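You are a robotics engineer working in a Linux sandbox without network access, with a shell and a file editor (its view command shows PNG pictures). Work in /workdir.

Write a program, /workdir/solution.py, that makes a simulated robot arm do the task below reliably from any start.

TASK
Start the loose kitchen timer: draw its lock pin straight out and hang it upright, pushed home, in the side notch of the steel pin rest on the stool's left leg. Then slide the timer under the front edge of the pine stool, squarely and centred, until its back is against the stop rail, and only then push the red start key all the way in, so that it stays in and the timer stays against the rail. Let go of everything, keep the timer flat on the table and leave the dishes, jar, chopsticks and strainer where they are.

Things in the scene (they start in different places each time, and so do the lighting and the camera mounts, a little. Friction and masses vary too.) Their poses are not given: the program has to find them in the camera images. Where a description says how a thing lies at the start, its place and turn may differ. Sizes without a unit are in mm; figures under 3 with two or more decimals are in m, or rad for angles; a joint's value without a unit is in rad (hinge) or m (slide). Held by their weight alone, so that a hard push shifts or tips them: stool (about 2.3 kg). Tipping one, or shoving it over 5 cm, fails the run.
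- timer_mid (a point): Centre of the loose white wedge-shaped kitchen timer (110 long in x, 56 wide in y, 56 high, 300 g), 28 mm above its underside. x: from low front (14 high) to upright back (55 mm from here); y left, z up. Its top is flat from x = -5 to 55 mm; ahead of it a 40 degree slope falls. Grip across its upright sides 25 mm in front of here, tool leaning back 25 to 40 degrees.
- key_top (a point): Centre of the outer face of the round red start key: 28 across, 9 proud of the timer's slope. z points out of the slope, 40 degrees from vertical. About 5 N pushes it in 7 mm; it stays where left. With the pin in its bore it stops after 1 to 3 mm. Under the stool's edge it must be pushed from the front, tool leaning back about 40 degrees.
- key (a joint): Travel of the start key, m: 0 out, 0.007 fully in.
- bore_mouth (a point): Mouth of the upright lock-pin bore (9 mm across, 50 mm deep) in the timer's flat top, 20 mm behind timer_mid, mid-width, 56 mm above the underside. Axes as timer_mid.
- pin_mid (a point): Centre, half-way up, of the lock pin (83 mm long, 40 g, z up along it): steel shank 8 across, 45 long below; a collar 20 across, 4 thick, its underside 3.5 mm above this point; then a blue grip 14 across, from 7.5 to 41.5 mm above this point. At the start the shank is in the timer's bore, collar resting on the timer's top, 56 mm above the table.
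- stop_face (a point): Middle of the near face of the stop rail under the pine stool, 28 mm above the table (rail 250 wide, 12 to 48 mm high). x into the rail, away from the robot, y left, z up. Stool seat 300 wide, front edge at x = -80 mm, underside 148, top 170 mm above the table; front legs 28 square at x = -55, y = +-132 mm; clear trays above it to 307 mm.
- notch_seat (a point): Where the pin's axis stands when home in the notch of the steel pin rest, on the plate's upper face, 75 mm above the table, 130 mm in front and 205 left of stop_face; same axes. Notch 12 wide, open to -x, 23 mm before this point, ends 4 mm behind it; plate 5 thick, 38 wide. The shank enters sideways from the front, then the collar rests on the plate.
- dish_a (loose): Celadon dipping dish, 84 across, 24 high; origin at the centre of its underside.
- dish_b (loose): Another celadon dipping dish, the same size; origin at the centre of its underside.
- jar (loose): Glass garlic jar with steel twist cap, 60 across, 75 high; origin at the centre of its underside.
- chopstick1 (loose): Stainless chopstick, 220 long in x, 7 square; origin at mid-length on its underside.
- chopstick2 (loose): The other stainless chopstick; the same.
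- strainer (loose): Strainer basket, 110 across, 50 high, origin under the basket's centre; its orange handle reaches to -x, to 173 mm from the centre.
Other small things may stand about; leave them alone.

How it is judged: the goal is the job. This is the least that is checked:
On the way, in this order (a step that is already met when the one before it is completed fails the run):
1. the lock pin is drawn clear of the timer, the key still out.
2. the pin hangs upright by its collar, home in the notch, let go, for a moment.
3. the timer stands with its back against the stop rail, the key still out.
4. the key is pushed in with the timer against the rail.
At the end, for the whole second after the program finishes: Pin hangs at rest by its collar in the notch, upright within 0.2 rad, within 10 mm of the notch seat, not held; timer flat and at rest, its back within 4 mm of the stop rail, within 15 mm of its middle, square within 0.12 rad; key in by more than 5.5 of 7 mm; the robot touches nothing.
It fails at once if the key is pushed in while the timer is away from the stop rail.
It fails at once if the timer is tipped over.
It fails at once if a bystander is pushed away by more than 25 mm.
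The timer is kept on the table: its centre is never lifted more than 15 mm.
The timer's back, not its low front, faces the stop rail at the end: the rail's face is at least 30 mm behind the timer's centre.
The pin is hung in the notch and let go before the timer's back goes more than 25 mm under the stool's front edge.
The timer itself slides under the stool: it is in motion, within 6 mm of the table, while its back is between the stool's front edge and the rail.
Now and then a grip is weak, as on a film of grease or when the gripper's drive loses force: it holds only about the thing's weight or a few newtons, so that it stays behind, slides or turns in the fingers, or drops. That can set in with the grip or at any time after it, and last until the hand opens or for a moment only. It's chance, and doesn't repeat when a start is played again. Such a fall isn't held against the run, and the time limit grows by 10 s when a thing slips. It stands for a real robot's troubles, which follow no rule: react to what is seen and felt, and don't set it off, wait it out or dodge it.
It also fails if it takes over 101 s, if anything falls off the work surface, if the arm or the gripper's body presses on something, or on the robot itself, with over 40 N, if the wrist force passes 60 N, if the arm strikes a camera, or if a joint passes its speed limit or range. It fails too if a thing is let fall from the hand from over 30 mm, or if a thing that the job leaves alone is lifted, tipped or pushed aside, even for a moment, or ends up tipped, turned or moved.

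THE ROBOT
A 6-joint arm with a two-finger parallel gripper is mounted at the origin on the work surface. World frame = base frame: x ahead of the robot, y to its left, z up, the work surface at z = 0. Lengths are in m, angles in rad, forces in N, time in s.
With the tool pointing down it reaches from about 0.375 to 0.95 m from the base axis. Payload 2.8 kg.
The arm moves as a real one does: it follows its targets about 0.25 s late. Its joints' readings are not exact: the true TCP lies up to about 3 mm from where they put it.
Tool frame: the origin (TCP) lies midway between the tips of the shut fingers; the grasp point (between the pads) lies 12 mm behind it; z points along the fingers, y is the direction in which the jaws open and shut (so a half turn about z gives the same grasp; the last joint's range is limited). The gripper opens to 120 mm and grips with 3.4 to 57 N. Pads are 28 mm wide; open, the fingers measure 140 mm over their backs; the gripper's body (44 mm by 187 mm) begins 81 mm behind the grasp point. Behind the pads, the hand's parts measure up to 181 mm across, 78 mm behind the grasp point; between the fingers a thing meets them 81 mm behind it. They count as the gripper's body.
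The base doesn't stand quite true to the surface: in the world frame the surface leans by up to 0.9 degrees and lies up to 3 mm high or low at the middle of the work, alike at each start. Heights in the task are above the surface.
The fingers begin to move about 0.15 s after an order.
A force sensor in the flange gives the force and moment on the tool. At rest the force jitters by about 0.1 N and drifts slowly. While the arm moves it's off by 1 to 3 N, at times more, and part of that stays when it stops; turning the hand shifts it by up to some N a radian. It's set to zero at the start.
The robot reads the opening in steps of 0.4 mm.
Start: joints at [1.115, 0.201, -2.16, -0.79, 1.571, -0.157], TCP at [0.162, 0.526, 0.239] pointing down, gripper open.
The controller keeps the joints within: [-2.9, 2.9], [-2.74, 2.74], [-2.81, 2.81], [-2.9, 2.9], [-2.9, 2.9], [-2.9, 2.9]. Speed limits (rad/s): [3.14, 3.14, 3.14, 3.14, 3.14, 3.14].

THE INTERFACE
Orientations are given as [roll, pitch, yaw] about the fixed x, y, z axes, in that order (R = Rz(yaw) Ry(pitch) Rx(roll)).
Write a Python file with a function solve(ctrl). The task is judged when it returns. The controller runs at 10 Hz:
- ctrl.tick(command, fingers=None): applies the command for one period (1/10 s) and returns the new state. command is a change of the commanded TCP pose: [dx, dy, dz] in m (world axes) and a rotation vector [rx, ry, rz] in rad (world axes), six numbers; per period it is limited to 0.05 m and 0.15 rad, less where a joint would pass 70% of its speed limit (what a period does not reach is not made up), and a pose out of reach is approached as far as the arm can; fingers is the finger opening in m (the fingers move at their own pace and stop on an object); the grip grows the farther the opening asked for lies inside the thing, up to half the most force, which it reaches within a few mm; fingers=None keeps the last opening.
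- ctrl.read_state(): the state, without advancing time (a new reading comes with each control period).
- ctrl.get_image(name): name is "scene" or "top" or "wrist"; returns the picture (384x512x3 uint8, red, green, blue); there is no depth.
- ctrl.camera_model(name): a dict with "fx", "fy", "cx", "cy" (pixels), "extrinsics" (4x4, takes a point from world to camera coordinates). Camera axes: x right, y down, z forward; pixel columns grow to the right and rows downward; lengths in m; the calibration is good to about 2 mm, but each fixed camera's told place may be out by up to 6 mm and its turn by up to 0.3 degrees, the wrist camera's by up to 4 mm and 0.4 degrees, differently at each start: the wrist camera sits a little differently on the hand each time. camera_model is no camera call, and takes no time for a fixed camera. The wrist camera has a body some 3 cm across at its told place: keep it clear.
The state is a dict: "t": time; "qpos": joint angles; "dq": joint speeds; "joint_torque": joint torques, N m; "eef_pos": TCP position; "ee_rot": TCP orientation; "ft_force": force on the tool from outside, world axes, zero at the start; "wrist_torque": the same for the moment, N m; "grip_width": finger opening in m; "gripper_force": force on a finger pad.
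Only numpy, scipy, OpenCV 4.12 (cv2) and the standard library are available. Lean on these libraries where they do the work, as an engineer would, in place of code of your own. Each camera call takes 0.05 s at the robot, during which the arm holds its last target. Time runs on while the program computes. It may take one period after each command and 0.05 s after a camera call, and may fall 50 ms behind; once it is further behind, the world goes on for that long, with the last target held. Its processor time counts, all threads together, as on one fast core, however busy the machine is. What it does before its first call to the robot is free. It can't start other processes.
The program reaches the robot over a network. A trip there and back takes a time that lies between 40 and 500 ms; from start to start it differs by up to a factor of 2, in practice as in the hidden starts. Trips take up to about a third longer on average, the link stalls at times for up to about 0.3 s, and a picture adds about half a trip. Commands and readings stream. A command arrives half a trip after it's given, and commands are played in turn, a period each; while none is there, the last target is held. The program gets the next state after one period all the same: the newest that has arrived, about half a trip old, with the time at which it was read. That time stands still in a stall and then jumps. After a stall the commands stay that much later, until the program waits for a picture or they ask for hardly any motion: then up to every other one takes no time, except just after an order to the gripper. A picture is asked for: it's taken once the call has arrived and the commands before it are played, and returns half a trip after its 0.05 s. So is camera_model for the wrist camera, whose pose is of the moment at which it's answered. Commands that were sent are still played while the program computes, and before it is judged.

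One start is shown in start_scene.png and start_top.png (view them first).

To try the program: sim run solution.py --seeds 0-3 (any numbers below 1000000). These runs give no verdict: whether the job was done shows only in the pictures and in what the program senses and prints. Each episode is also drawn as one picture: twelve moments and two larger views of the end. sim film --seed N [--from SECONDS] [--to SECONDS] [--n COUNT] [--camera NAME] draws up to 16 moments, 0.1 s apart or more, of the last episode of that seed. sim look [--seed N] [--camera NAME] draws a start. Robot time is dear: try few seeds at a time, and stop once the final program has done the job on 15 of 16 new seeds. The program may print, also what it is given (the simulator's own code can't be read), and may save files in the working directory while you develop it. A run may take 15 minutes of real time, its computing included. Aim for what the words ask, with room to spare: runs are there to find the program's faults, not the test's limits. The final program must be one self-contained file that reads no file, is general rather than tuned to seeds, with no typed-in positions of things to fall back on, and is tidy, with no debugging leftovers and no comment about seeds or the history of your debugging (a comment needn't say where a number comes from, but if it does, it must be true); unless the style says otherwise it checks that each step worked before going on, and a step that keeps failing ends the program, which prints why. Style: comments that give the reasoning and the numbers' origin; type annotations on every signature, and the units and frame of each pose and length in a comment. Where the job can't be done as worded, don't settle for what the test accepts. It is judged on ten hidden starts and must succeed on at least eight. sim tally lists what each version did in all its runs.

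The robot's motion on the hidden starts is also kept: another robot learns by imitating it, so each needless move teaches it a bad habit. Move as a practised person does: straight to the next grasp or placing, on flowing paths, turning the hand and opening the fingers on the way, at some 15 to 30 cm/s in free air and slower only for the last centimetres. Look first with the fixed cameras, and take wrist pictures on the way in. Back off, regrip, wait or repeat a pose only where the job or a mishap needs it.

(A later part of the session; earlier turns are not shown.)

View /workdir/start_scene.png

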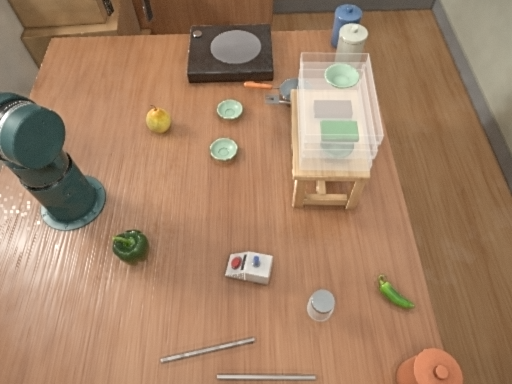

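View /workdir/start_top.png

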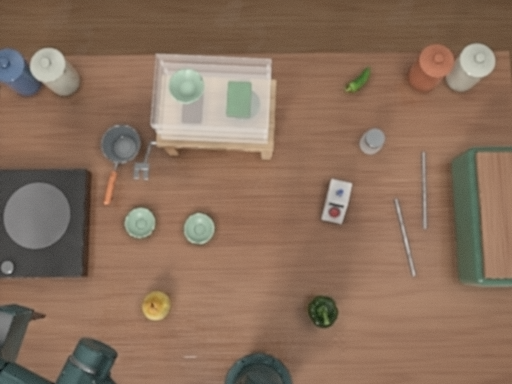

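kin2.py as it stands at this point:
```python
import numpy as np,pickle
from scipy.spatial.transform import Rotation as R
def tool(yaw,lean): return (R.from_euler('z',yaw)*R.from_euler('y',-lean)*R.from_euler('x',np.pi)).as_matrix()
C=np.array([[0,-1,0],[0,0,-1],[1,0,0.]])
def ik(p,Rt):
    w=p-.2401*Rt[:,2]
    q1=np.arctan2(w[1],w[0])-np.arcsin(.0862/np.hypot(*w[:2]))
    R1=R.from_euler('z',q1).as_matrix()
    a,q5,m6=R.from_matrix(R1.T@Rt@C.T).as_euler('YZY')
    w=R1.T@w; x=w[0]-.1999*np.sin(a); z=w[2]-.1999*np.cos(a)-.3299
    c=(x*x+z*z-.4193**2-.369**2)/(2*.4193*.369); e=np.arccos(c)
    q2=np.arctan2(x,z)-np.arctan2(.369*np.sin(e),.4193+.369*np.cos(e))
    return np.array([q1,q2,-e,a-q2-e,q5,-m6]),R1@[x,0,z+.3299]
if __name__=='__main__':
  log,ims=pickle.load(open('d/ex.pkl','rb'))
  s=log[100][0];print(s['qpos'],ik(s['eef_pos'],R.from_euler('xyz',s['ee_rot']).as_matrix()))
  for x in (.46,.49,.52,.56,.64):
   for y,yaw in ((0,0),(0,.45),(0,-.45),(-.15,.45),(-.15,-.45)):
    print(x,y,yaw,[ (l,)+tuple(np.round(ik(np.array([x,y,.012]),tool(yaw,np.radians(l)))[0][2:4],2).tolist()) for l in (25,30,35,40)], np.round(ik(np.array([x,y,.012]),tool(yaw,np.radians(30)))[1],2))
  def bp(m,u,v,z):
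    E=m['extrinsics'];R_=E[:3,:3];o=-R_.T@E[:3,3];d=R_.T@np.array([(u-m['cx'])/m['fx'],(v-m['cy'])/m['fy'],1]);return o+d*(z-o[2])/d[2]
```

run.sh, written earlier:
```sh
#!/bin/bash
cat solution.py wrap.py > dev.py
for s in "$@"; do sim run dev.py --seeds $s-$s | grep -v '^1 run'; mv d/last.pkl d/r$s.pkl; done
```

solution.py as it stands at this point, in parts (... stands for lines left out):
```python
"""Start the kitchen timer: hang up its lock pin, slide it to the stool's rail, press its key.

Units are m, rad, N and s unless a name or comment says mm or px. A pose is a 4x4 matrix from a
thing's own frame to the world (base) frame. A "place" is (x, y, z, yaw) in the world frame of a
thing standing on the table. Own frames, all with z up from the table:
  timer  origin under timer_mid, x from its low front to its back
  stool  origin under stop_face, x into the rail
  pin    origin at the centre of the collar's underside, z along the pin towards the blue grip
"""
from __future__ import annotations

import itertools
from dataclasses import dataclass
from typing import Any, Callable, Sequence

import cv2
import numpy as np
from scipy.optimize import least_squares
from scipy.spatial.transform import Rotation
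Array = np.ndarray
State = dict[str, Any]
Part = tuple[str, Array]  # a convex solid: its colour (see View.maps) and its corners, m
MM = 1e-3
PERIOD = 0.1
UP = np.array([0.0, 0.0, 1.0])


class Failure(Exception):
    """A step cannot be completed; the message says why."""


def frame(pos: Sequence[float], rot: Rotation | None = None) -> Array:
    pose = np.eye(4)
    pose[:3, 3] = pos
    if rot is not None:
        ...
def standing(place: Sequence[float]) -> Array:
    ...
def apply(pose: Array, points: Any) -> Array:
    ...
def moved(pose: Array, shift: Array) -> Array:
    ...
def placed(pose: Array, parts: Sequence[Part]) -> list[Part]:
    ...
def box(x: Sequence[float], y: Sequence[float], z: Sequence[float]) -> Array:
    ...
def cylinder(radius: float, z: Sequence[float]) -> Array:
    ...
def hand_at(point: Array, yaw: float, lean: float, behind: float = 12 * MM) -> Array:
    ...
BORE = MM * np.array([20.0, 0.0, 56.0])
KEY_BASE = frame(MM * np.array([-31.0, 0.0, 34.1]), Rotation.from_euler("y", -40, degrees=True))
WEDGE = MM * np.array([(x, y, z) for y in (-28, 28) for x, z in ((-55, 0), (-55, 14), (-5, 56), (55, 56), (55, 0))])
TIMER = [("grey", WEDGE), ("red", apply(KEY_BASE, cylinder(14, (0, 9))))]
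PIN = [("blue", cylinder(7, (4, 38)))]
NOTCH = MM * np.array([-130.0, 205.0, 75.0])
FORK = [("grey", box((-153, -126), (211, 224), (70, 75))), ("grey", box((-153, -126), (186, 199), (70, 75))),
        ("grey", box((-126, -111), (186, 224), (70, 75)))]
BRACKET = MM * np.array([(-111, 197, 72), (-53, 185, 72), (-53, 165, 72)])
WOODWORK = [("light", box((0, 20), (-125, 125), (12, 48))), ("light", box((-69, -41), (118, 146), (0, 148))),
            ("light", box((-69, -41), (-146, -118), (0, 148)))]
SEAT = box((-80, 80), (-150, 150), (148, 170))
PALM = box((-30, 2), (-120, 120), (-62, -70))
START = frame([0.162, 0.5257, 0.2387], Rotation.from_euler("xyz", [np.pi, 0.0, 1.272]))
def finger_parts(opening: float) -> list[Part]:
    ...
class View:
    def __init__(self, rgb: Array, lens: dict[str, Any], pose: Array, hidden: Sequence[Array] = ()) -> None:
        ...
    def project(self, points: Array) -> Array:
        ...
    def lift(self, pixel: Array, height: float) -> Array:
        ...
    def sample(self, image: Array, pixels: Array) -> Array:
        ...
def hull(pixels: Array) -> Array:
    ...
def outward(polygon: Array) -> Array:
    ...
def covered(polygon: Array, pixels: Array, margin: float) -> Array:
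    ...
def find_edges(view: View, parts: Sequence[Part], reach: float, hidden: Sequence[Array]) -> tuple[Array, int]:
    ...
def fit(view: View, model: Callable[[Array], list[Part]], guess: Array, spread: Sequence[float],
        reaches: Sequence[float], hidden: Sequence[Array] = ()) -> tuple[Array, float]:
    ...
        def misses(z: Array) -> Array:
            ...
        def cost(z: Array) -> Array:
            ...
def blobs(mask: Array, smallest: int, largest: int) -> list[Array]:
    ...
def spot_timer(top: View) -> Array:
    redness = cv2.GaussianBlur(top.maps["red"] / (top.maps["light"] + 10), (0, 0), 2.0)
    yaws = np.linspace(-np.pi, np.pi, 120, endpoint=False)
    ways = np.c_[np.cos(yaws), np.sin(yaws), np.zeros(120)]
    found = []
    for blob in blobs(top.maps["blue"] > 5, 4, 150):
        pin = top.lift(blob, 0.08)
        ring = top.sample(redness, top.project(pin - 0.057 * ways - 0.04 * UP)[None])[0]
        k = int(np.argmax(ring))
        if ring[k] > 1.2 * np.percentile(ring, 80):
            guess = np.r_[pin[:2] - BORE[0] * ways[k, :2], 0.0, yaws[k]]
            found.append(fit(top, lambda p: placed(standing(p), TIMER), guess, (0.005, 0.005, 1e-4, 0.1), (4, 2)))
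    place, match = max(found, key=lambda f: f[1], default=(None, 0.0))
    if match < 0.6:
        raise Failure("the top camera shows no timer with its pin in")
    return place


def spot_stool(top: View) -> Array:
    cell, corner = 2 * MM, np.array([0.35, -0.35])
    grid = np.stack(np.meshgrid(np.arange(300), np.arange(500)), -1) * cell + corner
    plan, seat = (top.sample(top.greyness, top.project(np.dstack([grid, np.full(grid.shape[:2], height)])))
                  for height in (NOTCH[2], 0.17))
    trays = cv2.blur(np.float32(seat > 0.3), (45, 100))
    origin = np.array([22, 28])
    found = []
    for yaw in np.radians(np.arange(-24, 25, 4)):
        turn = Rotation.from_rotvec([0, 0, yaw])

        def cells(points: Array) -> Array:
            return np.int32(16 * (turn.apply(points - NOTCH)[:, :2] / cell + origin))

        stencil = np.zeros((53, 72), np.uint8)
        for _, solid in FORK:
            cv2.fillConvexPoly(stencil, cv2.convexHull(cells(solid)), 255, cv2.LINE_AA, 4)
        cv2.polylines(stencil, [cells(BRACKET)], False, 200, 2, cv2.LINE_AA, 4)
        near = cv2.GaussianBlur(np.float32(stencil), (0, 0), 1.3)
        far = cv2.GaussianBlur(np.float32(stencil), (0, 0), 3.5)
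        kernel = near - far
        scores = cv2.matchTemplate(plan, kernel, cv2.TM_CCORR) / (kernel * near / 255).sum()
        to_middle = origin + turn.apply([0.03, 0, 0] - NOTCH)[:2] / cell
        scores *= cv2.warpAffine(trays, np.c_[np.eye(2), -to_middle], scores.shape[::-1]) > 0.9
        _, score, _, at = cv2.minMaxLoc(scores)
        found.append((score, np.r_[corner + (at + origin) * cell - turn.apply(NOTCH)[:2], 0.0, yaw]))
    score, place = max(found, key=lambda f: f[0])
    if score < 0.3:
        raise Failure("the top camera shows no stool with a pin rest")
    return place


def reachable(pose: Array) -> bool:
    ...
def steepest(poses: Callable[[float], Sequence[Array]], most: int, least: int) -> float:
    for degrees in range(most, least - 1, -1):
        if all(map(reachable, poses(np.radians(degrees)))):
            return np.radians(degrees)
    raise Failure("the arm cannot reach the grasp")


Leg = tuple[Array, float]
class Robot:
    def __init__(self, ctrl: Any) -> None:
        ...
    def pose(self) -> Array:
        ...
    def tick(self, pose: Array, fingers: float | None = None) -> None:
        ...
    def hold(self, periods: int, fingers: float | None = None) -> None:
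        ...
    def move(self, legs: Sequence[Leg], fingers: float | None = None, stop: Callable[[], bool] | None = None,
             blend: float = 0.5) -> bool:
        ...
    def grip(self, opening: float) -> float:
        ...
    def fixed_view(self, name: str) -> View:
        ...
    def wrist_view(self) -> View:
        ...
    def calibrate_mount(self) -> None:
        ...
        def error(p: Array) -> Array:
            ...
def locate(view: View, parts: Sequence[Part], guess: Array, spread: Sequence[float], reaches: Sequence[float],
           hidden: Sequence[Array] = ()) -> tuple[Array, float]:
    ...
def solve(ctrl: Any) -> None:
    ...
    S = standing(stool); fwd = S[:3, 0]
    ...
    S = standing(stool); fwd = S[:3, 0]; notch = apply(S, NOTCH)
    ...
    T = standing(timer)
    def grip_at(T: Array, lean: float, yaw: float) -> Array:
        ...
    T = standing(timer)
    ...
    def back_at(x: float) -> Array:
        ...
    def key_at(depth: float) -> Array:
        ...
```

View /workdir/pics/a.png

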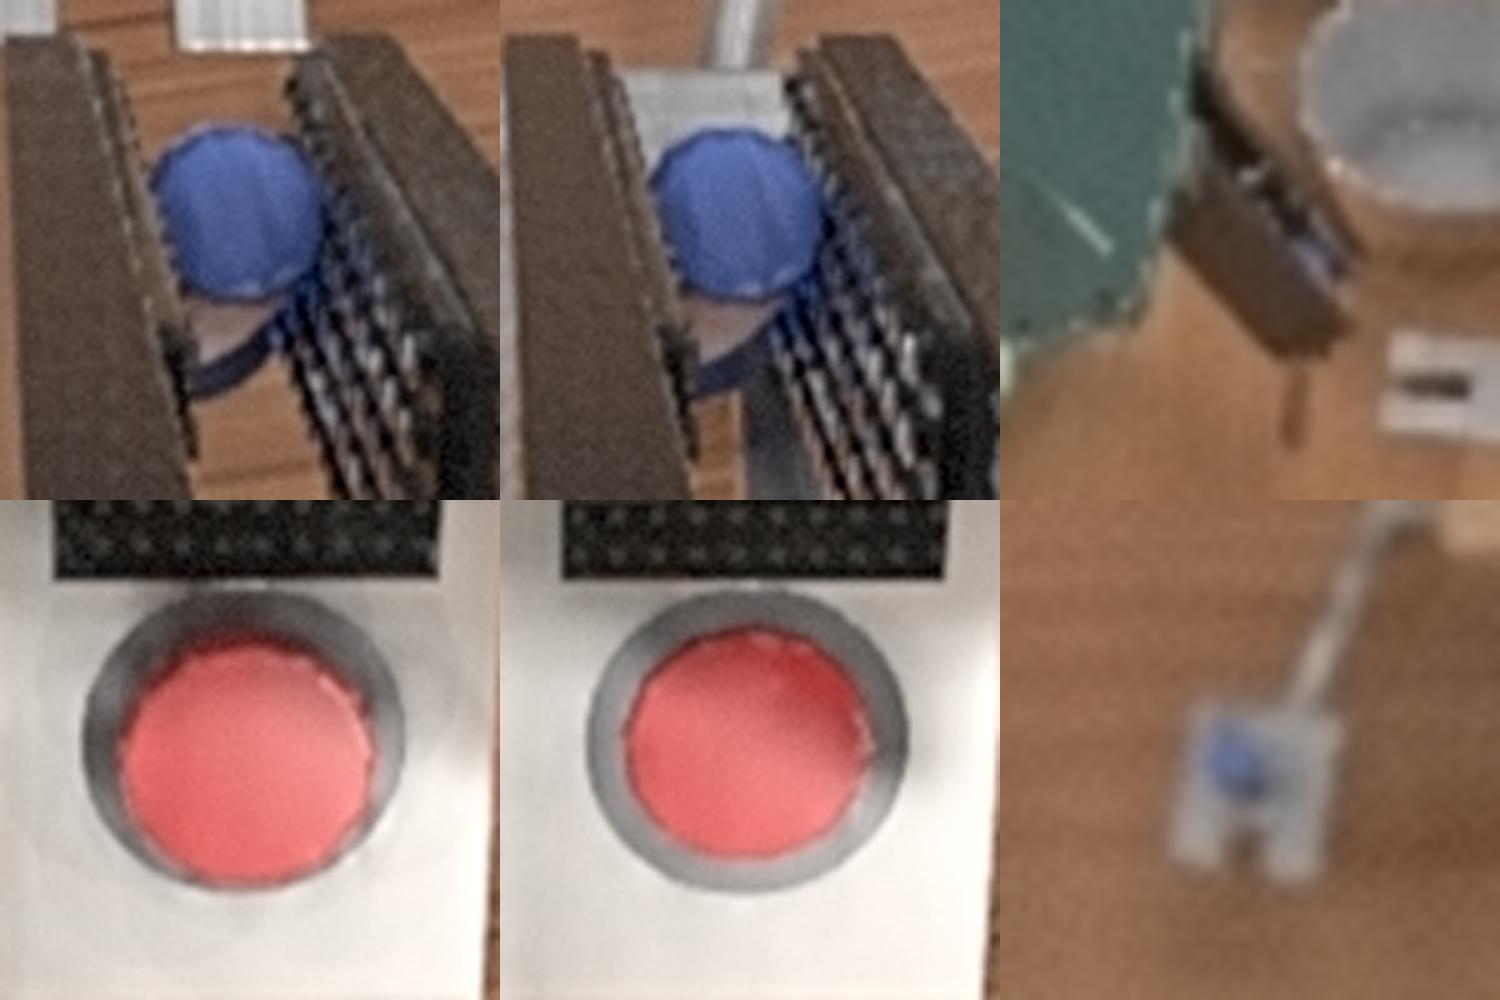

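```bash
cd /workdir; cat > solution.py <<'E'
"""Start the kitchen timer: hang up its lock pin, slide it to the stool's rail, press its key.

The top camera finds the timer and the stool to about a centimetre. A wrist picture on each
approach refines that to about a millimetre, by fitting the things' outlines. Every contact
(notch, plate, rail, key) is finished by feel, and every step is checked in the next picture.

Units are m, rad, N and s unless stated. A *pose* is a 4x4 matrix from a thing's own frame to the
world (base) frame; a hand pose is that of the tool frame. A *place* is the world (x, y, z, yaw) of
a thing that stands on the table. The things' own frames:
  timer  origin on the table under timer_mid, x from its low front to its back, z up
  stool  origin on the table under stop_face, x into the rail, z up
  pin    origin at the centre of the collar's underside, z along the pin towards its blue grip
"""
from __future__ import annotations

import itertools
from typing import Any, Callable, Iterator, Sequence

import cv2
import numpy as np
from scipy.optimize import least_squares
from scipy.spatial.transform import Rotation

Array = np.ndarray
Part = tuple[str, Array]  # a convex solid: its colour (a key of View.maps) and its corners, m
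Leg = tuple[Array, float]  # a hand pose to pass through and the speed on the way there, m/s

MM = 1e-3
PERIOD = 0.1  # s, one control period
UP = np.array([0.0, 0.0, 1.0])  # world frame


class Failure(Exception):
    """A step cannot be completed; the message says why."""


# ---------------------------------------------------------------------------------- geometry


def frame(pos: Sequence[float], rot: Rotation | None = None) -> Array:
    """The pose with origin `pos` (m) and orientation `rot`."""
    pose = np.eye(4)
    pose[:3, 3] = pos
    if rot is not None:
        pose[:3, :3] = rot.as_matrix()
    return pose


def standing(place: Sequence[float]) -> Array:
    """The pose of a thing that stands upright at `place`."""
    return frame(place[:3], Rotation.from_rotvec([0.0, 0.0, place[3]]))


def apply(pose: Array, points: Any) -> Array:
    """Points (m) given in the frame of `pose`, in its parent frame."""
    return np.asarray(points) @ pose[:3, :3].T + pose[:3, 3]


def moved(pose: Array, shift: Array) -> Array:
    """`pose` shifted by a world vector, m."""
    return frame(shift) @ pose


def placed(pose: Array, parts: Sequence[Part]) -> list[Part]:
    """Solids given in the frame of `pose`, in its parent frame."""
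    return [(colour, apply(pose, corners)) for colour, corners in parts]


def box(x: Sequence[float], y: Sequence[float], z: Sequence[float]) -> Array:
    """Corners (m) of a box whose bounds are given in mm."""
    return MM * np.array(list(itertools.product(x, y, z)), float)


def cylinder(radius: float, z: Sequence[float]) -> Array:
    """Rim points (m) of a cylinder about z whose radius and ends are given in mm."""
    a = np.linspace(0.0, 2 * np.pi, 20, endpoint=False)
    return MM * np.vstack([np.c_[radius * np.cos(a), radius * np.sin(a), np.full(20, h)] for h in z])


def hand_at(point: Array, yaw: float, lean: float, behind: float = 12 * MM) -> Array:
    """The hand pose that puts the spot `behind` the TCP (by default the grasp point) on a world
    point, with the camera's side towards `yaw` and the hand leaning back from there by `lean`."""
    rot = Rotation.from_euler("xyz", [np.pi, -lean, yaw])
    return frame(point + rot.apply([0.0, 0.0, behind]), rot)


# Shapes are the task's figures, except where a comment says that they were measured in wrist
# pictures. Those describe the outline as the camera shows it, which is what the fits need.

# Timer frame. Measured: the white outline (up to 0.7 mm off the nominal one) and the key's centre,
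# 31.5 mm up the slope. KEY_BASE lies in the slope, with z along the key's outward axis.
WEDGE = MM * np.array([(x, y, z) for y in (-28.5, 28.5)
                       for x, z in ((-54.3, 0), (-54.3, 14), (-5, 56), (55.4, 56), (55.4, 0))])
KEY_BASE = frame(MM * np.array([-30.9, 0.0, 34.2]), Rotation.from_euler("y", -40, degrees=True))
KEY_PROUD, KEY_TRAVEL = 9 * MM, 7 * MM
BORE = MM * np.array([20.0, 0.0, 56.0])
TIMER_BACK, TIMER_WIDTH = 55 * MM, 56 * MM

# Pin frame. Measured: the blue shows about half a millimetre thinner than the grip's 7 mm radius.
PIN = [("blue", cylinder(6.4, (4, 38)))]
PIN_GRIP, PIN_WIDTH = 24 * MM, 14 * MM  # gripped here, the leaning fingertips clear the collar

# Stool frame. Measured: the plate's far end, the rod that carries it, and the seat's depth.
NOTCH = MM * np.array([-130.0, 205.0, 75.0])
FORK = [("grey", box((-153, -126), (211, 224), (70, 75))),
        ("grey", box((-153, -126), (186, 199), (70, 75))),
        ("grey", box((-126, -111), (186, 224), (70, 75)))]
ROD = MM * np.array([(-111, 197, 72), (-53, 185, 72), (-53, 165, 72)])
FRONTS = [("pine", box((0,), (-125, 125), (12, 48))),  # the near faces of the rail and the legs
          ("pine", box((-69,), (118, 146), (0, 148))),
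          ("pine", box((-69,), (-146, -118), (0, 148)))]
SEAT = box((-80, 80), (-150, 150), (148, 170))

# Tool frame: covers the rows at the bottom of a wrist picture in which the finger slides show.
SLIDES = box((-30, 2), (-120, 120), (-62, -70))


def timer_parts(key: float = 0.0) -> list[Part]:
    """The timer (timer frame) with its key `key` m in. Measured: the red shows 8 mm proud."""
    return [("grey", WEDGE), ("red", apply(KEY_BASE, cylinder(13.7, (0, 8 - key / MM))))]


def finger_parts(opening: float) -> list[Part]:
    """Both fingers and their pads (tool frame, measured) at an opening in m."""
    half = opening / 2 / MM
    return [("dark", part) for s in (1, -1) for part in (
        box((-13.6, 13.6), (s * (half + 2.1), s * (half + 10.6)), (0.4, -80)),
        box((-11.4, 11.4), (s * half, s * (half + 2.1)), (-3.7, -47)))]


# ------------------------------------------------------------------------------------ vision


class View:
    """A picture, its camera's pose, and world-frame solids (m) that hide what lies behind them."""

    def __init__(self, rgb: Array, lens: dict[str, Any], pose: Array, hidden: Sequence[Array] = ()) -> None:
        self.size = np.array(rgb.shape[1::-1])  # px
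        self.focal = np.array([lens["fx"], lens["fy"]])  # px
        self.centre = np.array([lens["cx"], lens["cy"]])  # px
        self.pose = pose
        self.extrinsics = np.linalg.inv(pose)
        self.hidden = list(hidden)
        r, g, b = cv2.split(cv2.GaussianBlur(np.float32(rgb), (0, 0), 0.7))
        # Most of any picture is wood, whose blue-to-red ratio is the same in light and in shade.
        wood = float(np.median((b / (r + 1))[::4, ::4]))
        self.greyness = np.clip((b / (r + 1) - wood) / (1 - wood), -1, 1)  # 0 wood, 1 white or steel
        # Each map is higher on a part of that colour than around it. The opening removes the
        # glints on the finger pads.
        self.maps = {"grey": b - wood * r, "red": r - g, "blue": b - r, "pine": g,
                     "dark": -cv2.morphologyEx(r, cv2.MORPH_OPEN, np.ones((5, 5)))}

    def project(self, points: Array) -> Array:
        """Pixels of world points, m."""
        q = apply(self.extrinsics, points)
        return self.focal * q[..., :2] / np.maximum(q[..., 2:], 0.02) + self.centre

    def lift(self, pixel: Array, height: float) -> Array:
        """The world point (m) seen at `pixel` whose z is `height`."""
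        ray = self.pose[:3, :3] @ np.r_[(pixel - self.centre) / self.focal, 1.0]
        return self.pose[:3, 3] + ray * (height - self.pose[2, 3]) / ray[2]


def sample(image: Array, pixels: Array) -> Array:
    """The image's values at a rows x columns x 2 array of pixels."""
    return cv2.remap(image, np.float32(pixels), None, cv2.INTER_LINEAR)


def blobs(mask: Array, smallest: int, largest: int) -> list[Array]:
    """Centres (px) of the mask's patches with an area (px) in the given range, largest first."""
    _, _, stats, centres = cv2.connectedComponentsWithStats(np.uint8(mask))
    areas = stats[:, cv2.CC_STAT_AREA]
    return [centres[i] for i in np.argsort(-areas) if i > 0 and smallest <= areas[i] <= largest]


def hull(pixels: Array) -> Array:
    """Indices of the pixels' convex outline."""
    return cv2.convexHull(np.float32(pixels), returnPoints=False)[:, 0]


def outward(outline: Array) -> Array:
    """Unit outward normal of each side of a convex outline."""
    side = np.roll(outline, -1, 0) - outline
    return np.c_[side[:, 1], -side[:, 0]] / (np.linalg.norm(side, axis=1)[:, None] + 1e-9)


def covered(outline: Array, pixels: Array, margin: float) -> Array:
    """Which pixels lie inside a convex outline grown by `margin` px."""
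    normals = outward(outline)
    return (pixels @ normals.T - (outline * normals).sum(1) < margin).all(1)


def find_edges(view: View, parts: Sequence[Part], reach: float, hidden: Sequence[Array]) -> tuple[Array, int]:
    """Look for the picture's edges within `reach` px across the visible outlines of world parts.

    Later parts hide earlier ones. Returns one row per edge found (two corner indices, the share
    of the way between them, the outline's normal, the edge's pixel) and the number sought.
    """
    corners = [view.project(solid) for _, solid in parts]
    orders = [hull(c) for c in corners]
    outlines = [c[order] for c, order in zip(corners, orders)]
    covers = [c[hull(c)] for c in map(view.project, [*view.hidden, *hidden])]
    firsts = np.cumsum([0] + [len(c) for c in corners])
    offsets = np.arange(-reach - 1, reach + 1.01, 0.5)
    rows, sought = [np.zeros((0, 7))], 0
    for k, ((colour, solid), order, outline) in enumerate(zip(parts, orders, outlines)):
        side = np.roll(outline, -1, 0) - outline
        run = np.r_[0, np.cumsum(np.linalg.norm(side, axis=1))]
        along = np.arange(1.0, run[-1], np.clip(run[-1] / 40, 1.5, 5.0))
        i = np.searchsorted(run, along, "right") - 1
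        share = (along - run[i]) / np.diff(run)[i]
        pixel, normal = outline[i] + share[:, None] * side[i], outward(outline)[i]

        seen = ((pixel > reach + 2) & (pixel < view.size - reach - 3)).all(1)
        for cover in covers:
            seen &= ~covered(cover, pixel, 3.0)
        for j, other in enumerate(outlines):
            if j > k or (j < k and parts[j][0] == colour == "grey"):  # the plate's pieces join up
                seen &= ~covered(other, pixel, 1.5)
        if not seen.any():
            continue
        i, share, pixel, normal = i[seen], share[seen], pixel[seen], normal[seen]
        sought += len(pixel)

        # The edge is the steepest fall on the way out, nearer ones preferred; a parabola through
        # the peak places it between samples. A fall of 3 grey levels is above the noise.
        profile = sample(view.maps[colour], pixel[:, None] + offsets[:, None] * normal[:, None])
        fall, offset = profile[:, :-2] - profile[:, 2:], offsets[1:-1]
        best = 1 + np.argmax((fall * np.exp(-0.5 * (offset / reach) ** 2))[:, 1:-1], axis=1)
        before, peak, after = (fall[np.arange(len(pixel)), best + j] for j in (-1, 0, 1))
        vertex = 0.5 * (before - after) / np.minimum(before - 2 * peak + after, -1e-6)
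        edge = pixel + (offset[best] + 0.5 * np.clip(vertex, -1, 1))[:, None] * normal

        a, b = order[i], order[(i + 1) % len(order)]
        depth = apply(view.extrinsics, solid)[:, 2]
        share = share * depth[a] / (share * depth[a] + (1 - share) * depth[b])  # undo perspective
        rows.append(np.c_[firsts[k] + a, firsts[k] + b, share, normal, edge][peak > 3.0])
    return np.vstack(rows), sought


def fit(view: View, model: Callable[[Array], list[Part]], guess: Array, spread: Sequence[float],
        reaches: Sequence[float], hidden: Sequence[Array] = ()) -> tuple[Array, float]:
    """Adjust the parameters of `model`, which gives world parts, until its outlines fit the picture.

    `spread` is how far each parameter is expected to lie from `guess`; `reaches` are the search
    widths (px) of successive rounds. Returns the parameters and the share of outline matched.
    """
    z = np.zeros(len(guess))
    for reach in reaches:
        edges, sought = find_edges(view, model(guess + z * spread), reach, hidden)
        a, b, share = edges[:, 0].astype(int), edges[:, 1].astype(int), edges[:, 2:3]
        scale = max(0.5, reach / 5)  # px; edges much farther off than this belong to something else

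        def misses(z: Array) -> Array:
            corners = np.vstack([solid for _, solid in model(guess + z * spread)])
            pixels = view.project(corners[a] * (1 - share) + corners[b] * share)
            return ((pixels - edges[:, 5:]) * edges[:, 3:5]).sum(1)

        def cost(z: Array) -> Array:
            """Cauchy loss on the edges, but plain squares on the distance from the guess."""
            miss = misses(z)
            return np.r_[np.sign(miss) * scale * np.sqrt(np.log1p((miss / scale) ** 2)), z]

        z = least_squares(cost, z, max_nfev=8, ftol=1e-3).x
    return guess + z * spread, float((np.abs(misses(z)) < 1.2).sum() / max(sought, 20))


def spot_timer(top: View) -> Array:
    """The timer's place: a blue spot (the pin) with a red one (the key) 57 mm from it, on a white
    body of the right outline."""
    redness = cv2.GaussianBlur(top.maps["red"] / (top.maps["pine"] + 10), (0, 0), 2.0)
    yaws = np.linspace(-np.pi, np.pi, 120, endpoint=False)
    ways = np.c_[np.cos(yaws), np.sin(yaws), np.zeros(len(yaws))]
    found = []
    for blob in blobs(top.maps["blue"] > 5, 4, 150):
        pin = top.lift(blob, 0.08)  # the grip's middle is 80 mm up, the key's face 40 mm
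        ring = sample(redness, top.project(pin - 0.057 * ways - 0.04 * UP)[None])[0]
        k = int(np.argmax(ring))
        if ring[k] > 1.2 * np.percentile(ring, 80):
            guess = np.r_[pin[:2] - BORE[0] * ways[k, :2], 0.0, yaws[k]]
            found.append(fit(top, lambda p: placed(standing(p), timer_parts()), guess,
                             (5 * MM, 5 * MM, 0.1 * MM, 0.1), (4, 2)))
    place, match = max(found, key=lambda f: f[1], default=(None, 0.0))
    if match < 0.6:
        raise Failure("the top camera shows no timer with its pin in")
    return place


def spot_stool(top: View) -> Array:
    """The stool's place, good to some 8 mm at the notch and 3 degrees: the pin rest's shape, in a
    plan of the table, at a spot from which the pale trays lie where they should."""
    cell, corner = 2 * MM, np.array([0.35, -0.45])  # the plan covers the arm's reach ahead; world x, y
    grid = np.stack(np.meshgrid(np.arange(300), np.arange(550)), -1) * cell + corner
    plate, seat = (sample(top.greyness, top.project(np.dstack([grid, np.full(grid.shape[:2], height)])))
                   for height in (NOTCH[2], SEAT[:, 2].max()))
    trays = cv2.blur(np.float32(seat > 0.3), (45, 100))  # pale share of a 90 x 200 mm patch
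    origin = np.array([22, 28])  # the notch's cell in the stencil
    found = []
    for yaw in np.radians(np.arange(-24, 25, 3)):
        turn = Rotation.from_rotvec([0.0, 0.0, yaw])

        def cells(points: Array) -> Array:
            """Stool-frame points (m) in the stencil, in sixteenths of a cell."""
            return np.int32(16 * (turn.apply(points - NOTCH)[:, :2] / cell + origin))

        stencil = np.zeros((53, 72), np.uint8)
        for _, solid in FORK:
            cv2.fillConvexPoly(stencil, cv2.convexHull(cells(solid)), 255, cv2.LINE_AA, 4)
        cv2.polylines(stencil, [cells(ROD)], False, 200, 2, cv2.LINE_AA, 4)
        # A band-pass kernel scores only the shape's near surroundings: the strainer may be close.
        sharp, soft = (cv2.GaussianBlur(np.float32(stencil), (0, 0), sigma) for sigma in (1.3, 3.5))
        scores = cv2.matchTemplate(plate, sharp - soft, cv2.TM_CCORR) / ((sharp - soft) * sharp / 255).sum()
        to_trays = cells(np.array([[0.03, 0.0, 0.0]]))[0] / 16
        scores *= cv2.warpAffine(trays, np.c_[np.eye(2), -to_trays], scores.shape[::-1]) > 0.9
        _, score, _, at = cv2.minMaxLoc(scores)
        found.append((score, np.r_[corner + (at + origin) * cell - turn.apply(NOTCH)[:2], 0.0, yaw]))
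    score, place = max(found, key=lambda f: f[0])
    if score < 0.3:
        raise Failure("the top camera shows no stool with a pin rest")
    return place


# --------------------------------------------------------------------------------------- arm

# The task's start pose (world frame), which is the first commanded one. The first readings lie
# some millimetres from it, so they would be the wrong origin for the sum of the commands.
START = frame([0.162, 0.526, 0.239], Rotation.from_euler("xyz", [np.pi, 0.0, 1.272]))
SENSOR = np.array([0.0, 0.0, -0.2])  # tool frame; from the ratio of moment to force in contacts
FAST, NEAR = 0.27, 0.12  # m/s in free air, and over the last centimetres to a grasp
TURN_RATE = 0.8  # rad/s
BUMP = 15.0  # N; a sudden change this large is no sensor error


def reachable(pose: Array) -> bool:
    """Whether the arm can take a hand pose with its joints clear of their limits and its wrist
    clear of the base and the table. Link lengths (m) were fitted to joint and TCP readings."""
    wrist = pose[:3, 3] - 0.2401 * pose[:3, 2]
    unswing = Rotation.from_euler("z", np.arcsin(0.0862 / np.hypot(*wrist[:2])) - np.arctan2(wrist[1], wrist[0]))
    wrist, axes = unswing.apply(wrist), unswing.as_matrix() @ pose[:3, :3]
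    pitch = np.arctan2(-axes[2, 2], axes[0, 2])  # of the link from joint 4 to joint 5, from upright
    out, up = wrist[0] - 0.1999 * np.sin(pitch), wrist[2] - 0.1999 * np.cos(pitch)  # joint 4
    upper, fore, shoulder = 0.4193, 0.369, 0.3299
    elbow = np.arccos(np.clip((out ** 2 + (up - shoulder) ** 2 - upper ** 2 - fore ** 2) / (2 * upper * fore), -1, 1))
    joint2 = np.arctan2(out, up - shoulder) - np.arctan2(fore * np.sin(elbow), upper + fore * np.cos(elbow))
    joint4, joint6 = pitch - joint2 - elbow, np.arctan2(axes[1, 1], axes[1, 0]) + np.pi / 2
    return bool(out > 0.135 and up > 0.09 and 0.3 < elbow < 2.76 and abs(joint4) < 2.84
                and np.cos(joint6) > np.cos(2.8))


def greatest_lean(poses: Callable[[float], Sequence[Array]], most: int) -> float:
    """The greatest lean (rad), up to `most` degrees, at which all of `poses(lean)` are reachable.
    Leaning keeps the camera off the stool, but near the base it folds the arm to its limits."""
    for lean in np.radians(np.arange(most, 9, -1)):
        if all(map(reachable, poses(lean))):
            return float(lean)
    raise Failure("the arm cannot reach the grasp")


class Robot:
    """The arm, gripper and cameras. `target` is the commanded hand pose."""

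    def __init__(self, ctrl: Any) -> None:
        self.ctrl = ctrl
        self.states = [ctrl.read_state()]
        self.target = START
        self.lens = ctrl.camera_model("wrist")
        self.mount = np.linalg.inv(self.lens["extrinsics"] @ self.pose)  # camera pose, tool frame

    @property
    def pose(self) -> Array:
        """The hand pose last read."""
        return frame(self.states[-1]["eef_pos"], Rotation.from_euler("xyz", self.states[-1]["ee_rot"]))

    @property
    def width(self) -> float:
        """The finger opening last read, m."""
        return self.states[-1]["grip_width"]

    def reading(self, key: str, count: int) -> Array:
        """The median of the last `count` readings of a state entry."""
        return np.median([state[key] for state in self.states[-count:]], axis=0)

    def tick(self, pose: Array, fingers: float | None = None) -> None:
        """Command a hand pose and a finger opening (m) for one period."""
        turn = Rotation.from_matrix(pose[:3, :3] @ self.target[:3, :3].T).as_rotvec()
        self.states.append(self.ctrl.tick(np.r_[pose[:3, 3] - self.target[:3, 3], turn], fingers))
        self.target = pose

    def hold(self, periods: int) -> None:
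        """Keep the target, so that the lagging arm can catch up."""
        for _ in range(periods):
            self.tick(self.target)

    def path(self, legs: Sequence[Leg], blend: float = 0.5) -> Iterator[Array]:
        """One hand pose per period along the legs. Averaging over `blend` s rounds the corners and
        eases the start and the stop."""
        first = Rotation.from_matrix(self.target[:3, :3])
        knots = np.array([np.r_[pose[:3, 3], (Rotation.from_matrix(pose[:3, :3]) * first.inv()).as_rotvec()]
                          for pose in [self.target, *(pose for pose, _ in legs)]])
        steps = np.diff(knots, axis=0)
        spans = np.maximum(np.linalg.norm(steps[:, :3], axis=1) / [speed for _, speed in legs],
                           np.linalg.norm(steps[:, 3:], axis=1) / TURN_RATE)
        times = np.r_[0, np.cumsum(spans + 1e-6)]
        lags, weights = np.linspace(0, blend, 21), np.hanning(21) / np.hanning(21).sum()
        for now in np.arange(PERIOD, times[-1] + blend + PERIOD / 2, PERIOD):
            point = np.array([weights @ np.interp(now - lags, times, knot) for knot in knots.T])
            yield frame(point[:3], Rotation.from_rotvec(point[3:]) * first)

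    def move(self, legs: Sequence[Leg], fingers: float | None = None, blend: float = 0.5,
             proceed: Callable[[], bool] = lambda: True) -> bool:
        """Move through free air, setting the fingers (m) on the way, for as long as `proceed`
        holds. Returns whether it did to the end."""
        for pose in self.path(legs, blend):
            self.tick(pose, fingers)
            if np.linalg.norm(self.reading("ft_force", 2) - self.reading("ft_force", 15)) > BUMP:
                self.relax()
                raise Failure("the hand bumped into something")
            if not proceed():
                return False
        return True

    def relax(self, way: Array | None = None) -> None:
        """Take back the command's lead over the hand, wholly or along the world direction `way`."""
        lead = self.target[:3, 3] - self.pose[:3, 3]
        if way is not None:
            lead = (lead @ way) * way
        parts = int(np.linalg.norm(lead) / 0.03) + 1  # well under the limit for one period
        for _ in range(parts):
            self.tick(moved(self.target, -lead / parts))

    def feel(self, poses: Iterator[Array], goal: Array, way: Array, push: Callable[[], float],
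             touch: float, fingers: float | None = None) -> float | None:
        """Follow `poses` until the hand meets something, which is expected at the hand pose `goal`
        when moving along the world direction `way`. `push` reads the force (N) against the motion.

        The sensor's offset changes with the motion, so the zero is renewed until 6 mm from the goal.
        From there a rise of `touch` N counts; before, it takes thrice that. Returns how far (m)
        past the goal the contact was, or None if there was none.
        """
        history = [push()]
        zero = history[0]
        for pose in itertools.chain(poses, (self.target for _ in range(4))):
            self.tick(pose, fingers)
            history.append(push())
            past = float((self.pose[:3, 3] - goal[:3, 3]) @ way)
            close = past > -6 * MM
            if not close:
                zero = float(np.median(history[-7:]))
            if history[-1] - zero > (touch if close else 3 * touch):
                self.relax(way)
                return past
        return None

    def force_against(self, way: Array) -> float:
        """The force (N) on the hand against the world direction `way`."""
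        return float(-self.states[-1]["ft_force"] @ way)

    def light_force_against(self, way: Array, at: Array) -> float:
        """The same for a force at the tool-frame point `at` (m), but read from its moment, which
        is several times less noisy."""
        lever = np.cross(self.pose[:3, :3] @ (at - SENSOR), -way)
        return float(self.states[-1]["wrist_torque"] @ lever / (lever @ lever))

    def grip(self, width: float) -> bool:
        """Close on a thing `width` m wide; returns whether the fingers stopped at that width."""
        for _ in range(20):
            before = self.width
            self.tick(self.target, width - 7 * MM)  # 7 mm inside gives the full grip
            if abs(self.width - before) < 0.5 * MM and self.width < width + 4 * MM:
                break
        return self.holds(width)

    def holds(self, width: float) -> bool:
        """Whether the fingers are still kept apart by a thing `width` m wide."""
        return abs(self.width - width) < 4 * MM

    def release(self, opening: float) -> None:
        """Open the fingers to `opening` m and wait until they are nearly there."""
        for _ in range(20):
            self.tick(self.target, opening)
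            if self.width > opening - 6 * MM:
                return
        raise Failure("the fingers do not open")

    def fixed_view(self, name: str) -> View:
        """A picture from a fixed camera."""
        lens = self.ctrl.camera_model(name)
        return View(self.ctrl.get_image(name), lens, np.linalg.inv(lens["extrinsics"]))

    def wrist_view(self, settle: int = 2) -> View:
        """A wrist picture at the end of a move, `settle` periods after its last command."""
        self.hold(settle)
        rgb = self.ctrl.get_image("wrist")
        before, after = self.states[-1], self.ctrl.read_state()
        self.states.append(after)
        # The hand may still be creeping, and the picture is about 0.05 s older than this reading.
        velocity = (after["eef_pos"] - before["eef_pos"]) / max(after["t"] - before["t"], PERIOD)
        pose = moved(self.pose, -0.05 * velocity)
        hand = [solid for _, solid in finger_parts(self.width)] + [SLIDES]
        return View(rgb, self.lens, pose @ self.mount, [apply(pose, solid) for solid in hand])

    def calibrate_mount(self) -> None:
        """Correct the wrist camera's told pose, which is out by up to 4 mm (twice the shank's play
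        in the notch), from where the open fingers show in its picture."""
        view = View(self.ctrl.get_image("wrist"), self.lens, self.mount, [SLIDES])  # tool frame
        fingers, eye = finger_parts(self.width), self.mount[:3, 3]

        def error(p: Array) -> Array:
            """The camera's shift (m) and its turn about itself (rad), tool frame."""
            return frame(eye + p[:3], Rotation.from_rotvec(p[3:])) @ frame(-eye)

        p, match = fit(view, lambda p: placed(np.linalg.inv(error(p)), fingers), np.zeros(6),
                       [2 * MM] * 3 + [0.003] * 3, (12, 6, 3, 2))
        self.note(f"wrist camera is off by {np.round(p[:3] / MM, 1)} mm (match {match:.2f})")
        if match > 0.4:
            self.mount = error(p) @ self.mount

    def note(self, text: str) -> None:
        """Print a line of the log."""
        print(f"{self.states[-1]['t']:5.1f} s  {text}")


# --------------------------------------------------------------------------------------- job

TRIES = 4  # of one step, before giving up
PIN_OPENING, TIMER_OPENING = 0.045, 0.080  # m; over 10 mm a side covers the top camera's error
FROM_AFAR = ((0.01, 0.01, 2 * MM, 0.05), (24, 10, 4, 2))  # spread of a place, and reaches in px
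RAIL_CLEAR = np.radians(25)  # the least lean that keeps the camera off the seat, at the rail


class Job:
    """The task's steps. `timer` and `stool` are the latest estimates of their places."""

    def __init__(self, robot: Robot) -> None:
        self.robot = robot
        top = robot.fixed_view("top")
        self.timer, self.stool = spot_timer(top), spot_stool(top)
        robot.calibrate_mount()

    @property
    def ahead(self) -> Array:
        """The world direction into the notch and into the rail."""
        return standing(self.stool)[:3, 0]

    def run(self) -> None:
        """Do the job."""
        self.hang_pin()
        self.start_timer()
        self.robot.note("done")

    # ---- the pin

    def hang_pin(self) -> None:
        """Get the pin from the timer into the notch."""
        self.approach_pin()
        held = self.draw_pin()
        if held is None:
            raise Failure("pin lost")
        if not self.seat_pin(held):
            raise Failure("pin not seated")

    def pin_grasp(self, collar: Array, lean: float) -> Array:
        """The hand pose that grips an upright pin whose collar is at a world point (m). The pin is
        round, so the hand already has the heading that it needs at the notch."""
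        return hand_at(collar + PIN_GRIP * UP, self.stool[3], lean)

    def approach_pin(self) -> None:
        """Swing about the base to just short of the pin, where the camera sees the whole timer."""
        robot, bore = self.robot, apply(standing(self.timer), BORE)
        short = -0.05 * self.ahead + 0.03 * UP
        self.lean = greatest_lean(lambda a: [moved(self.pin_grasp(bore, a), s) for s in (short, 0 * UP)], 35)
        start, end = robot.target, moved(self.pin_grasp(bore, self.lean), short)
        # A straight line would pass too near the base for the leaning hand. Most of the descent
        # comes late, so that the wrist stays high over what stands on the way.
        (r0, a0), (r1, a1) = ((np.hypot(*p[:2, 3]), np.arctan2(p[1, 3], p[0, 3])) for p in (start, end))
        first = Rotation.from_matrix(start[:3, :3])
        turn = (Rotation.from_matrix(end[:3, :3]) * first.inv()).as_rotvec()
        legs = []
        for u in np.linspace(0, 1, 9)[1:]:
            r, a, z = r0 + u * (r1 - r0), a0 + u * (a1 - a0), start[2, 3] + u * u * (end[2, 3] - start[2, 3])
            legs.append((frame([r * np.cos(a), r * np.sin(a), z], Rotation.from_rotvec(u * turn) * first), FAST))
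        robot.move(legs, PIN_OPENING, blend=0.8)

    def draw_pin(self) -> Array | None:
        """Grip the pin in the timer and carry it to the notch's mouth. Returns the pin's pose in
        the tool frame, or None if the fingers lost it."""
        robot = self.robot
        parts = timer_parts() + placed(frame(BORE), PIN)
        self.timer, match = fit(robot.wrist_view(), lambda p: placed(standing(p), parts), self.timer, *FROM_AFAR)
        robot.note(f"timer at {np.round(self.timer, 4)} (match {match:.2f})")
        if match < 0.5:
            raise Failure("the wrist camera does not show the timer")
        self.stool[2] = self.timer[2]
        pin = standing(np.r_[apply(standing(self.timer), BORE), self.stool[3]])
        grasp = self.pin_grasp(pin[:3, 3], self.lean)
        robot.move([(grasp, NEAR)])
        if not robot.grip(PIN_WIDTH):
            return None
        held = np.linalg.inv(grasp) @ pin
        # The shank is 45 mm long, and can sink some 25 mm in a weak grip before the pin is lost:
        # only after 70 mm is a held pin surely clear of the bore.
        draw = [(moved(grasp, 0.015 * UP), 0.05), (moved(grasp, 0.085 * UP), NEAR)]
        return held if self.carry_pin(draw, held) else None

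    def pin_home(self, held: Array) -> Array:
        """The hand pose that has the pin, at `held` in the tool frame, hanging home in the notch."""
        return standing(np.r_[apply(standing(self.stool), NOTCH), self.stool[3]]) @ np.linalg.inv(held)

    def carry_pin(self, lift: Sequence[Leg], held: Array) -> bool:
        """Follow `lift` and go on to the notch's mouth; stops and returns False if the pin is lost."""
        # 55 mm short of home the camera sees the plate past the fingertips, and the joints, which
        # stick briefly as they start, have a run-up before the shank enters.
        mouth = moved(self.pin_home(held), -0.055 * self.ahead + 0.012 * UP)
        high = moved(mouth, 0.2 * (lift[-1][0] - mouth)[:3, 3] * [1, 1, 0] + 0.025 * UP - 0.012 * self.ahead)
        return self.robot.move([*lift, (high, FAST), (mouth, 0.18)], proceed=lambda: self.robot.holds(PIN_WIDTH))

    def locate_rest(self, view: View, hidden: Sequence[Array] = ()) -> bool:
        """Update the stool's place from the pin rest's plate; returns whether the plate shows."""
        foot = NOTCH * [1, 1, 0]  # the fit turns the plate about the notch, not about the far rail
        guess = np.r_[apply(standing(self.stool), foot), self.stool[3]]
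        place, match = fit(view, lambda p: placed(standing(p) @ frame(-foot), FORK), guess, *FROM_AFAR, hidden)
        self.robot.note(f"notch at {np.round(place, 4)} (match {match:.2f})")
        if match > 0.6:
            self.stool = np.r_[apply(standing(place), -foot), place[3]]
        return match > 0.6

    def seat_pin(self, held: Array) -> bool:
        """From the notch's mouth, push the pin home, set it down and let go. Returns whether it
        is then seen hanging there."""
        robot = self.robot
        view = robot.wrist_view()
        hand = view.pose @ np.linalg.inv(robot.mount)
        if not self.locate_rest(view):
            raise Failure("the wrist camera does not show the pin rest")
        slip, match = fit(view, lambda p: placed(hand @ held @ frame(p), PIN), np.zeros(3),
                          (2 * MM, 1 * MM, 10 * MM), (16, 6, 3))
        robot.note(f"pin in hand {np.round(slip / MM, 1)} (match {match:.2f})")
        home, way = self.pin_home(held), self.ahead
        above = moved(home, 6 * MM * UP)
        shank = apply(held, [0, 0, -8 * MM])
        legs = [(moved(above, -0.035 * way + 3 * MM * UP), 0.08), (moved(above, -2.5 * MM * way), 0.05),
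                (moved(above, 4 * MM * way), 0.004)]
        past = robot.feel(robot.path(legs), above, way, lambda: robot.light_force_against(way, shank), 0.7)
        robot.note(f"notch end felt {past}")
        legs = [(moved(robot.target, -4 * MM * UP), 0.02), (moved(robot.target, -12 * MM * UP), 0.006)]
        past = robot.feel(robot.path(legs), moved(home, -2 * MM * UP), -UP, lambda: robot.force_against(-UP), 1.5)
        robot.note(f"plate felt {past}")
        robot.release(PIN_OPENING)
        view = robot.wrist_view(0)
        seat = standing(np.r_[apply(standing(self.stool), NOTCH), self.stool[3]])
        off, match = fit(view, lambda p: placed(seat @ frame(p), PIN), np.zeros(3), (5 * MM, 3 * MM, 3 * MM), (16, 6, 3))
        robot.note(f"pin hangs {np.round(off / MM, 1)} (match {match:.2f})")
        self.locate_rest(view, [apply(seat @ frame(off), cylinder(10, (0, 38)))])
        return match > 0.4

    # ---- the timer

    def timer_grasp(self, place: Array, lean: float) -> Array:
        """The hand pose that grips the sides of the timer standing at `place`."""
        # The grip is 25 mm ahead of the timer's middle, or more at a small lean, such that the
        # camera stays 41 mm ahead of that middle: at the rail, 16 mm short of the seat's edge.
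        camera = (hand_at(np.zeros(3), 0.0, lean) @ self.robot.mount)[0, 3]
        return hand_at(apply(standing(place), [min(-25 * MM, -41 * MM - camera), 0, 26 * MM]), place[3], lean)

    def before_rail(self, gap: float) -> Array:
        """The timer's place when it is square and centred with its back `gap` m from the rail."""
        return np.r_[apply(standing(self.stool), [-TIMER_BACK - gap, 0, 0])[:2], self.timer[2], self.stool[3]]

    def key_pose(self, depth: float) -> Array:
        """The hand pose with the shut fingertips `depth` m past the face of the unpressed key."""
        # At 37 degrees the tips lie nearly flat on the key and the arm's wrist stays 10 cm up.
        point = apply(standing(self.timer) @ KEY_BASE, [0, 0, KEY_PROUD - depth])
        return hand_at(point, self.timer[3], np.radians(37), 0.0)

    def start_timer(self) -> None:
        robot = self.robot
        lean = greatest_lean(lambda a: [self.timer_grasp(self.timer, a)], 32)
        ready = moved(self.timer_grasp(self.timer, lean), 0.06 * UP)
        clear = moved(robot.target, -0.04 * self.ahead + 0.035 * UP)
        high = moved(ready, 0.2 * (clear - ready)[:3, 3] * [1, 1, 0] + 0.025 * UP)
        robot.move([(clear, 0.15), (high, FAST), (ready, 0.18)], TIMER_OPENING)
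        view = robot.wrist_view()
        self.timer, match = fit(view, lambda p: placed(standing(p), timer_parts()), self.timer, *FROM_AFAR)
        robot.note(f"timer at {np.round(self.timer, 4)} (match {match:.2f}) lean {np.degrees(lean):.0f}")
        robot.move([(self.timer_grasp(self.timer, lean), NEAR)])
        weightless = robot.reading("ft_force", 3)[2]
        robot.hold(1)
        robot.grip(TIMER_WIDTH)

        def sliding(legs: Sequence[Leg]) -> Iterator[Array]:
            rise = 0.0
            for pose in robot.path(legs):
                rise = np.clip(rise + 0.04 * MM * (robot.states[-1]["ft_force"][2] - weightless - 1.5), -2 * MM, 3 * MM)
                yield moved(pose, rise * UP)

        legs = [(self.timer_grasp(self.before_rail(gap), lean), speed) for gap, speed in ((0.095, 0.16), (0.012, 0.11), (0.003, 0.03), (-0.007, 0.005))]
        past = robot.feel(sliding(legs), self.timer_grasp(self.before_rail(0), lean), self.ahead, lambda: robot.force_against(self.ahead), 2.5)
        robot.note(f"rail felt {past}")
        robot.release(TIMER_OPENING)
        self.timer = self.before_rail(0.0)
        robot.move([(self.key_pose(-0.05), 0.15)])
        self.check()
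        way = -(standing(self.timer) @ KEY_BASE)[:3, 2]
        legs = [(self.key_pose(depth), speed) for depth, speed in ((-0.005, 0.1), (0.0075, 0.018), (0.015, 0.005))]
        past = robot.feel(robot.path(legs), self.key_pose(0.0), way, lambda: robot.force_against(way), 8.5, 0.0)
        robot.note(f"key stop felt {past}")
        for k, pose in enumerate(robot.path([(self.key_pose(-0.05), 0.15)])):
            robot.tick(pose, TIMER_OPENING if k > 3 else None)
        self.check()

    def check(self) -> None:
        view = self.robot.wrist_view()
        seat = [apply(standing(self.stool), SEAT)]
        p, match = fit(view, lambda p: placed(standing(p), timer_parts(p[4])), np.r_[self.timer, 0.002], (0.01, 0.01, 1 * MM, 0.05, 0.005), (16, 6, 3, 2), seat)
        self.timer = p[:4]
        stool, m2 = fit(view, lambda p: placed(standing(p), FRONTS), np.r_[self.stool[:2], p[2], self.stool[3]], (3 * MM, 3 * MM, 0.5 * MM, 0.01), (8, 4, 2), seat + [apply(standing(p), WEDGE)])
        back = apply(np.linalg.inv(standing(stool)) @ standing(p), [TIMER_BACK, 0, 0])
        self.robot.note(f"back {np.round(back / MM, 1)} yaw {p[3] - stool[3]:.3f} key {p[4] / MM:.1f} z {p[2] / MM:.1f} match {match:.2f} {m2:.2f} stool moved {np.round((stool - self.stool) / MM, 1)}")


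def solve(ctrl: Any) -> None:
    """Do the job, or print why it could not be done."""
    try:
        Job(Robot(ctrl)).run()
    except Failure as failure:
        print(f"Giving up: {failure}.")
E
python3 - <<'E'
from solution import *
import kin2
rng=np.random.default_rng(0)
for i in range(8):
    P=hand_at(np.array([.55,rng.uniform(-.2,.3),.05]),rng.uniform(-3,3),rng.uniform(-.7,.5))
    print(reachable(P),np.round(kin2.ik(P[:3,3],P[:3,:3])[0],2),np.round(kin2.ik(P[:3,3],P[:3,:3])[1],2))
print(reachable(START),reachable(hand_at(np.array([.55,0,.05]),0,.5)))
E
./run.sh 1 2 11
```

```text
True [-0.18  0.74 -2.14 -1.04  2.17  1.12] [ 0.37 -0.07  0.28]
True [-0.58  0.71 -1.95 -0.78  1.82 -2.5 ] [ 0.37 -0.24  0.32]
True [ 0.05  0.73 -2.2  -1.35  1.52 -1.33] [0.36 0.02 0.28]
True [ 0.55  0.85 -1.93 -1.03  0.89 -1.29] [0.38 0.23 0.26]
False [ 0.25  0.72 -1.98 -0.96  1.56  3.05] [0.42 0.11 0.31]
True [-0.34  0.76 -2.22 -1.45  1.54 -2.52] [ 0.33 -0.12  0.27]
True [-0.29  0.75 -1.7  -0.22  1.68  0.14] [ 0.5  -0.15  0.35]
True [-0.43  0.75 -2.2  -1.39  1.65 -1.45] [ 0.32 -0.15  0.28]
True True
seed 1: stopped at 21.41 s: the arm or the gripper's body pressed on something with over 40 N (arm forearm on green_bell_pepper_near2_c3) (21.41 s, 0.1 s of it while the program computed)
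  peaks (forces smoothed over 0.04 s; joint_speed as a share of its limit): {'wrist_N': 8.87, 'joint_speed': 0.25}
  printed:
      0.0 s  wrist camera is off by [1.3 2.8 0.8] mm (match 0.68)
      5.3 s  timer at [ 0.5802 -0.217  -0.0015  0.3303] (match 0.90)
     10.9 s  notch at [ 0.5754  0.2924 -0.0028  0.0051] (match 0.85)
     10.9 s  pin in hand [-0.2  0.   4. ] (match 0.35)
     13.0 s  notch end felt -0.0016868865864253311
     14.4 s  plate felt -0.0011205406900864218
     15.2 s  pin hangs [-1.  -0.8  0.4] (match 0.57)
     15.2 s  notch at [ 0.5754  0.2927 -0.0048  0.0044] (match 0.89)
     18.6 s  timer at [ 0.581  -0.2175 -0.0019  0.3246] (match 1.00) lean 32
seed 1 drawn, picture: /workdir/pics/film_16_1.png
seed 2: ran (29.05 s, 0.09 s of it while the program computed)
  peaks (forces smoothed over 0.04 s; joint_speed as a share of its limit): {'wrist_N': 16.39, 'joint_speed': 0.21}
  printed:
      0.0 s  wrist camera is off by [ 2.4 -0.4  0.1] mm (match 0.66)
      4.9 s  timer at [ 0.5813 -0.082  -0.0025 -0.2062] (match 0.95)
      9.4 s  notch at [ 0.6133  0.1395 -0.0017 -0.1264] (match 0.96)
      9.4 s  pin in hand [-0.5 -0.1  3. ] (match 0.35)
     11.7 s  notch end felt -0.0003063174714072652
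     13.5 s  plate felt 0.00038407750668507934
     14.3 s  pin hangs [ 1.3 -1.  -1.5] (match 0.55)
     14.3 s  notch at [ 0.6143  0.1406  0.001  -0.1346] (match 0.78)
     16.6 s  timer at [ 0.5816 -0.0828 -0.0026 -0.2076] (match 1.00) lean 32
     22.4 s  rail felt 0.0016633755413766698
     24.4 s  back [-1.3 -0.3 -0.4] yaw 0.004 key 4.3 z -3.4 match 0.98 0.57 stool moved [ 2.3  0.8 -4.   1.7]
     26.3 s  key stop felt 0.005329108515472222
     27.7 s  back [-0.2  1.1  0.1] yaw 0.001 key 8.4 z -3.0 match 0.85 0.73 stool moved [ 5.  -0.9 -4.1  4.5]
     27.7 s  done
seed 2 drawn, picture: /workdir/pics/film_17_2.png
seed 11: ran (28.94 s, 0.09 s of it while the program computed)
  peaks (forces smoothed over 0.04 s; joint_speed as a share of its limit): {'wrist_N': 13.45, 'joint_speed': 0.35}
  printed:
      0.0 s  wrist camera is off by [ 2.5 -1.1 -0.4] mm (match 0.63)
      4.4 s  timer at [ 0.4659 -0.0711 -0.0018 -0.4469] (match 0.87)
      9.2 s  notch at [ 0.6435  0.2704 -0.0027 -0.1478] (match 0.99)
      9.2 s  pin in hand [ 0.7 -0.  -0.4] (match 0.55)
     11.4 s  notch end felt -0.0009450753568542601
     13.2 s  plate felt 0.0014411705563611849
     13.9 s  pin hangs [-0.3 -0.7 -3.1] (match 0.62)
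     13.9 s  notch at [ 0.6431  0.2709 -0.0017 -0.1586] (match 0.62)
     16.7 s  timer at [ 0.4671 -0.0733 -0.0016 -0.4512] (match 0.88) lean 27
     22.5 s  rail felt 0.0029110094484343114
     24.4 s  back [-1.1  0.3 -0.4] yaw 0.001 key 3.0 z -2.3 match 1.00 0.84 stool moved [ 5.4  0.1 -0.3 10.7]
     26.3 s  key stop felt 0.006749868046372302
     27.6 s  back [ 0.7  1.5 -0.3] yaw -0.001 key 8.8 z -3.9 match 0.85 0.84 stool moved [ 5.4 -1.7 -1.9 12.5]
     27.6 s  done
seed 11 drawn, picture: /workdir/pics/film_18_11.png
```

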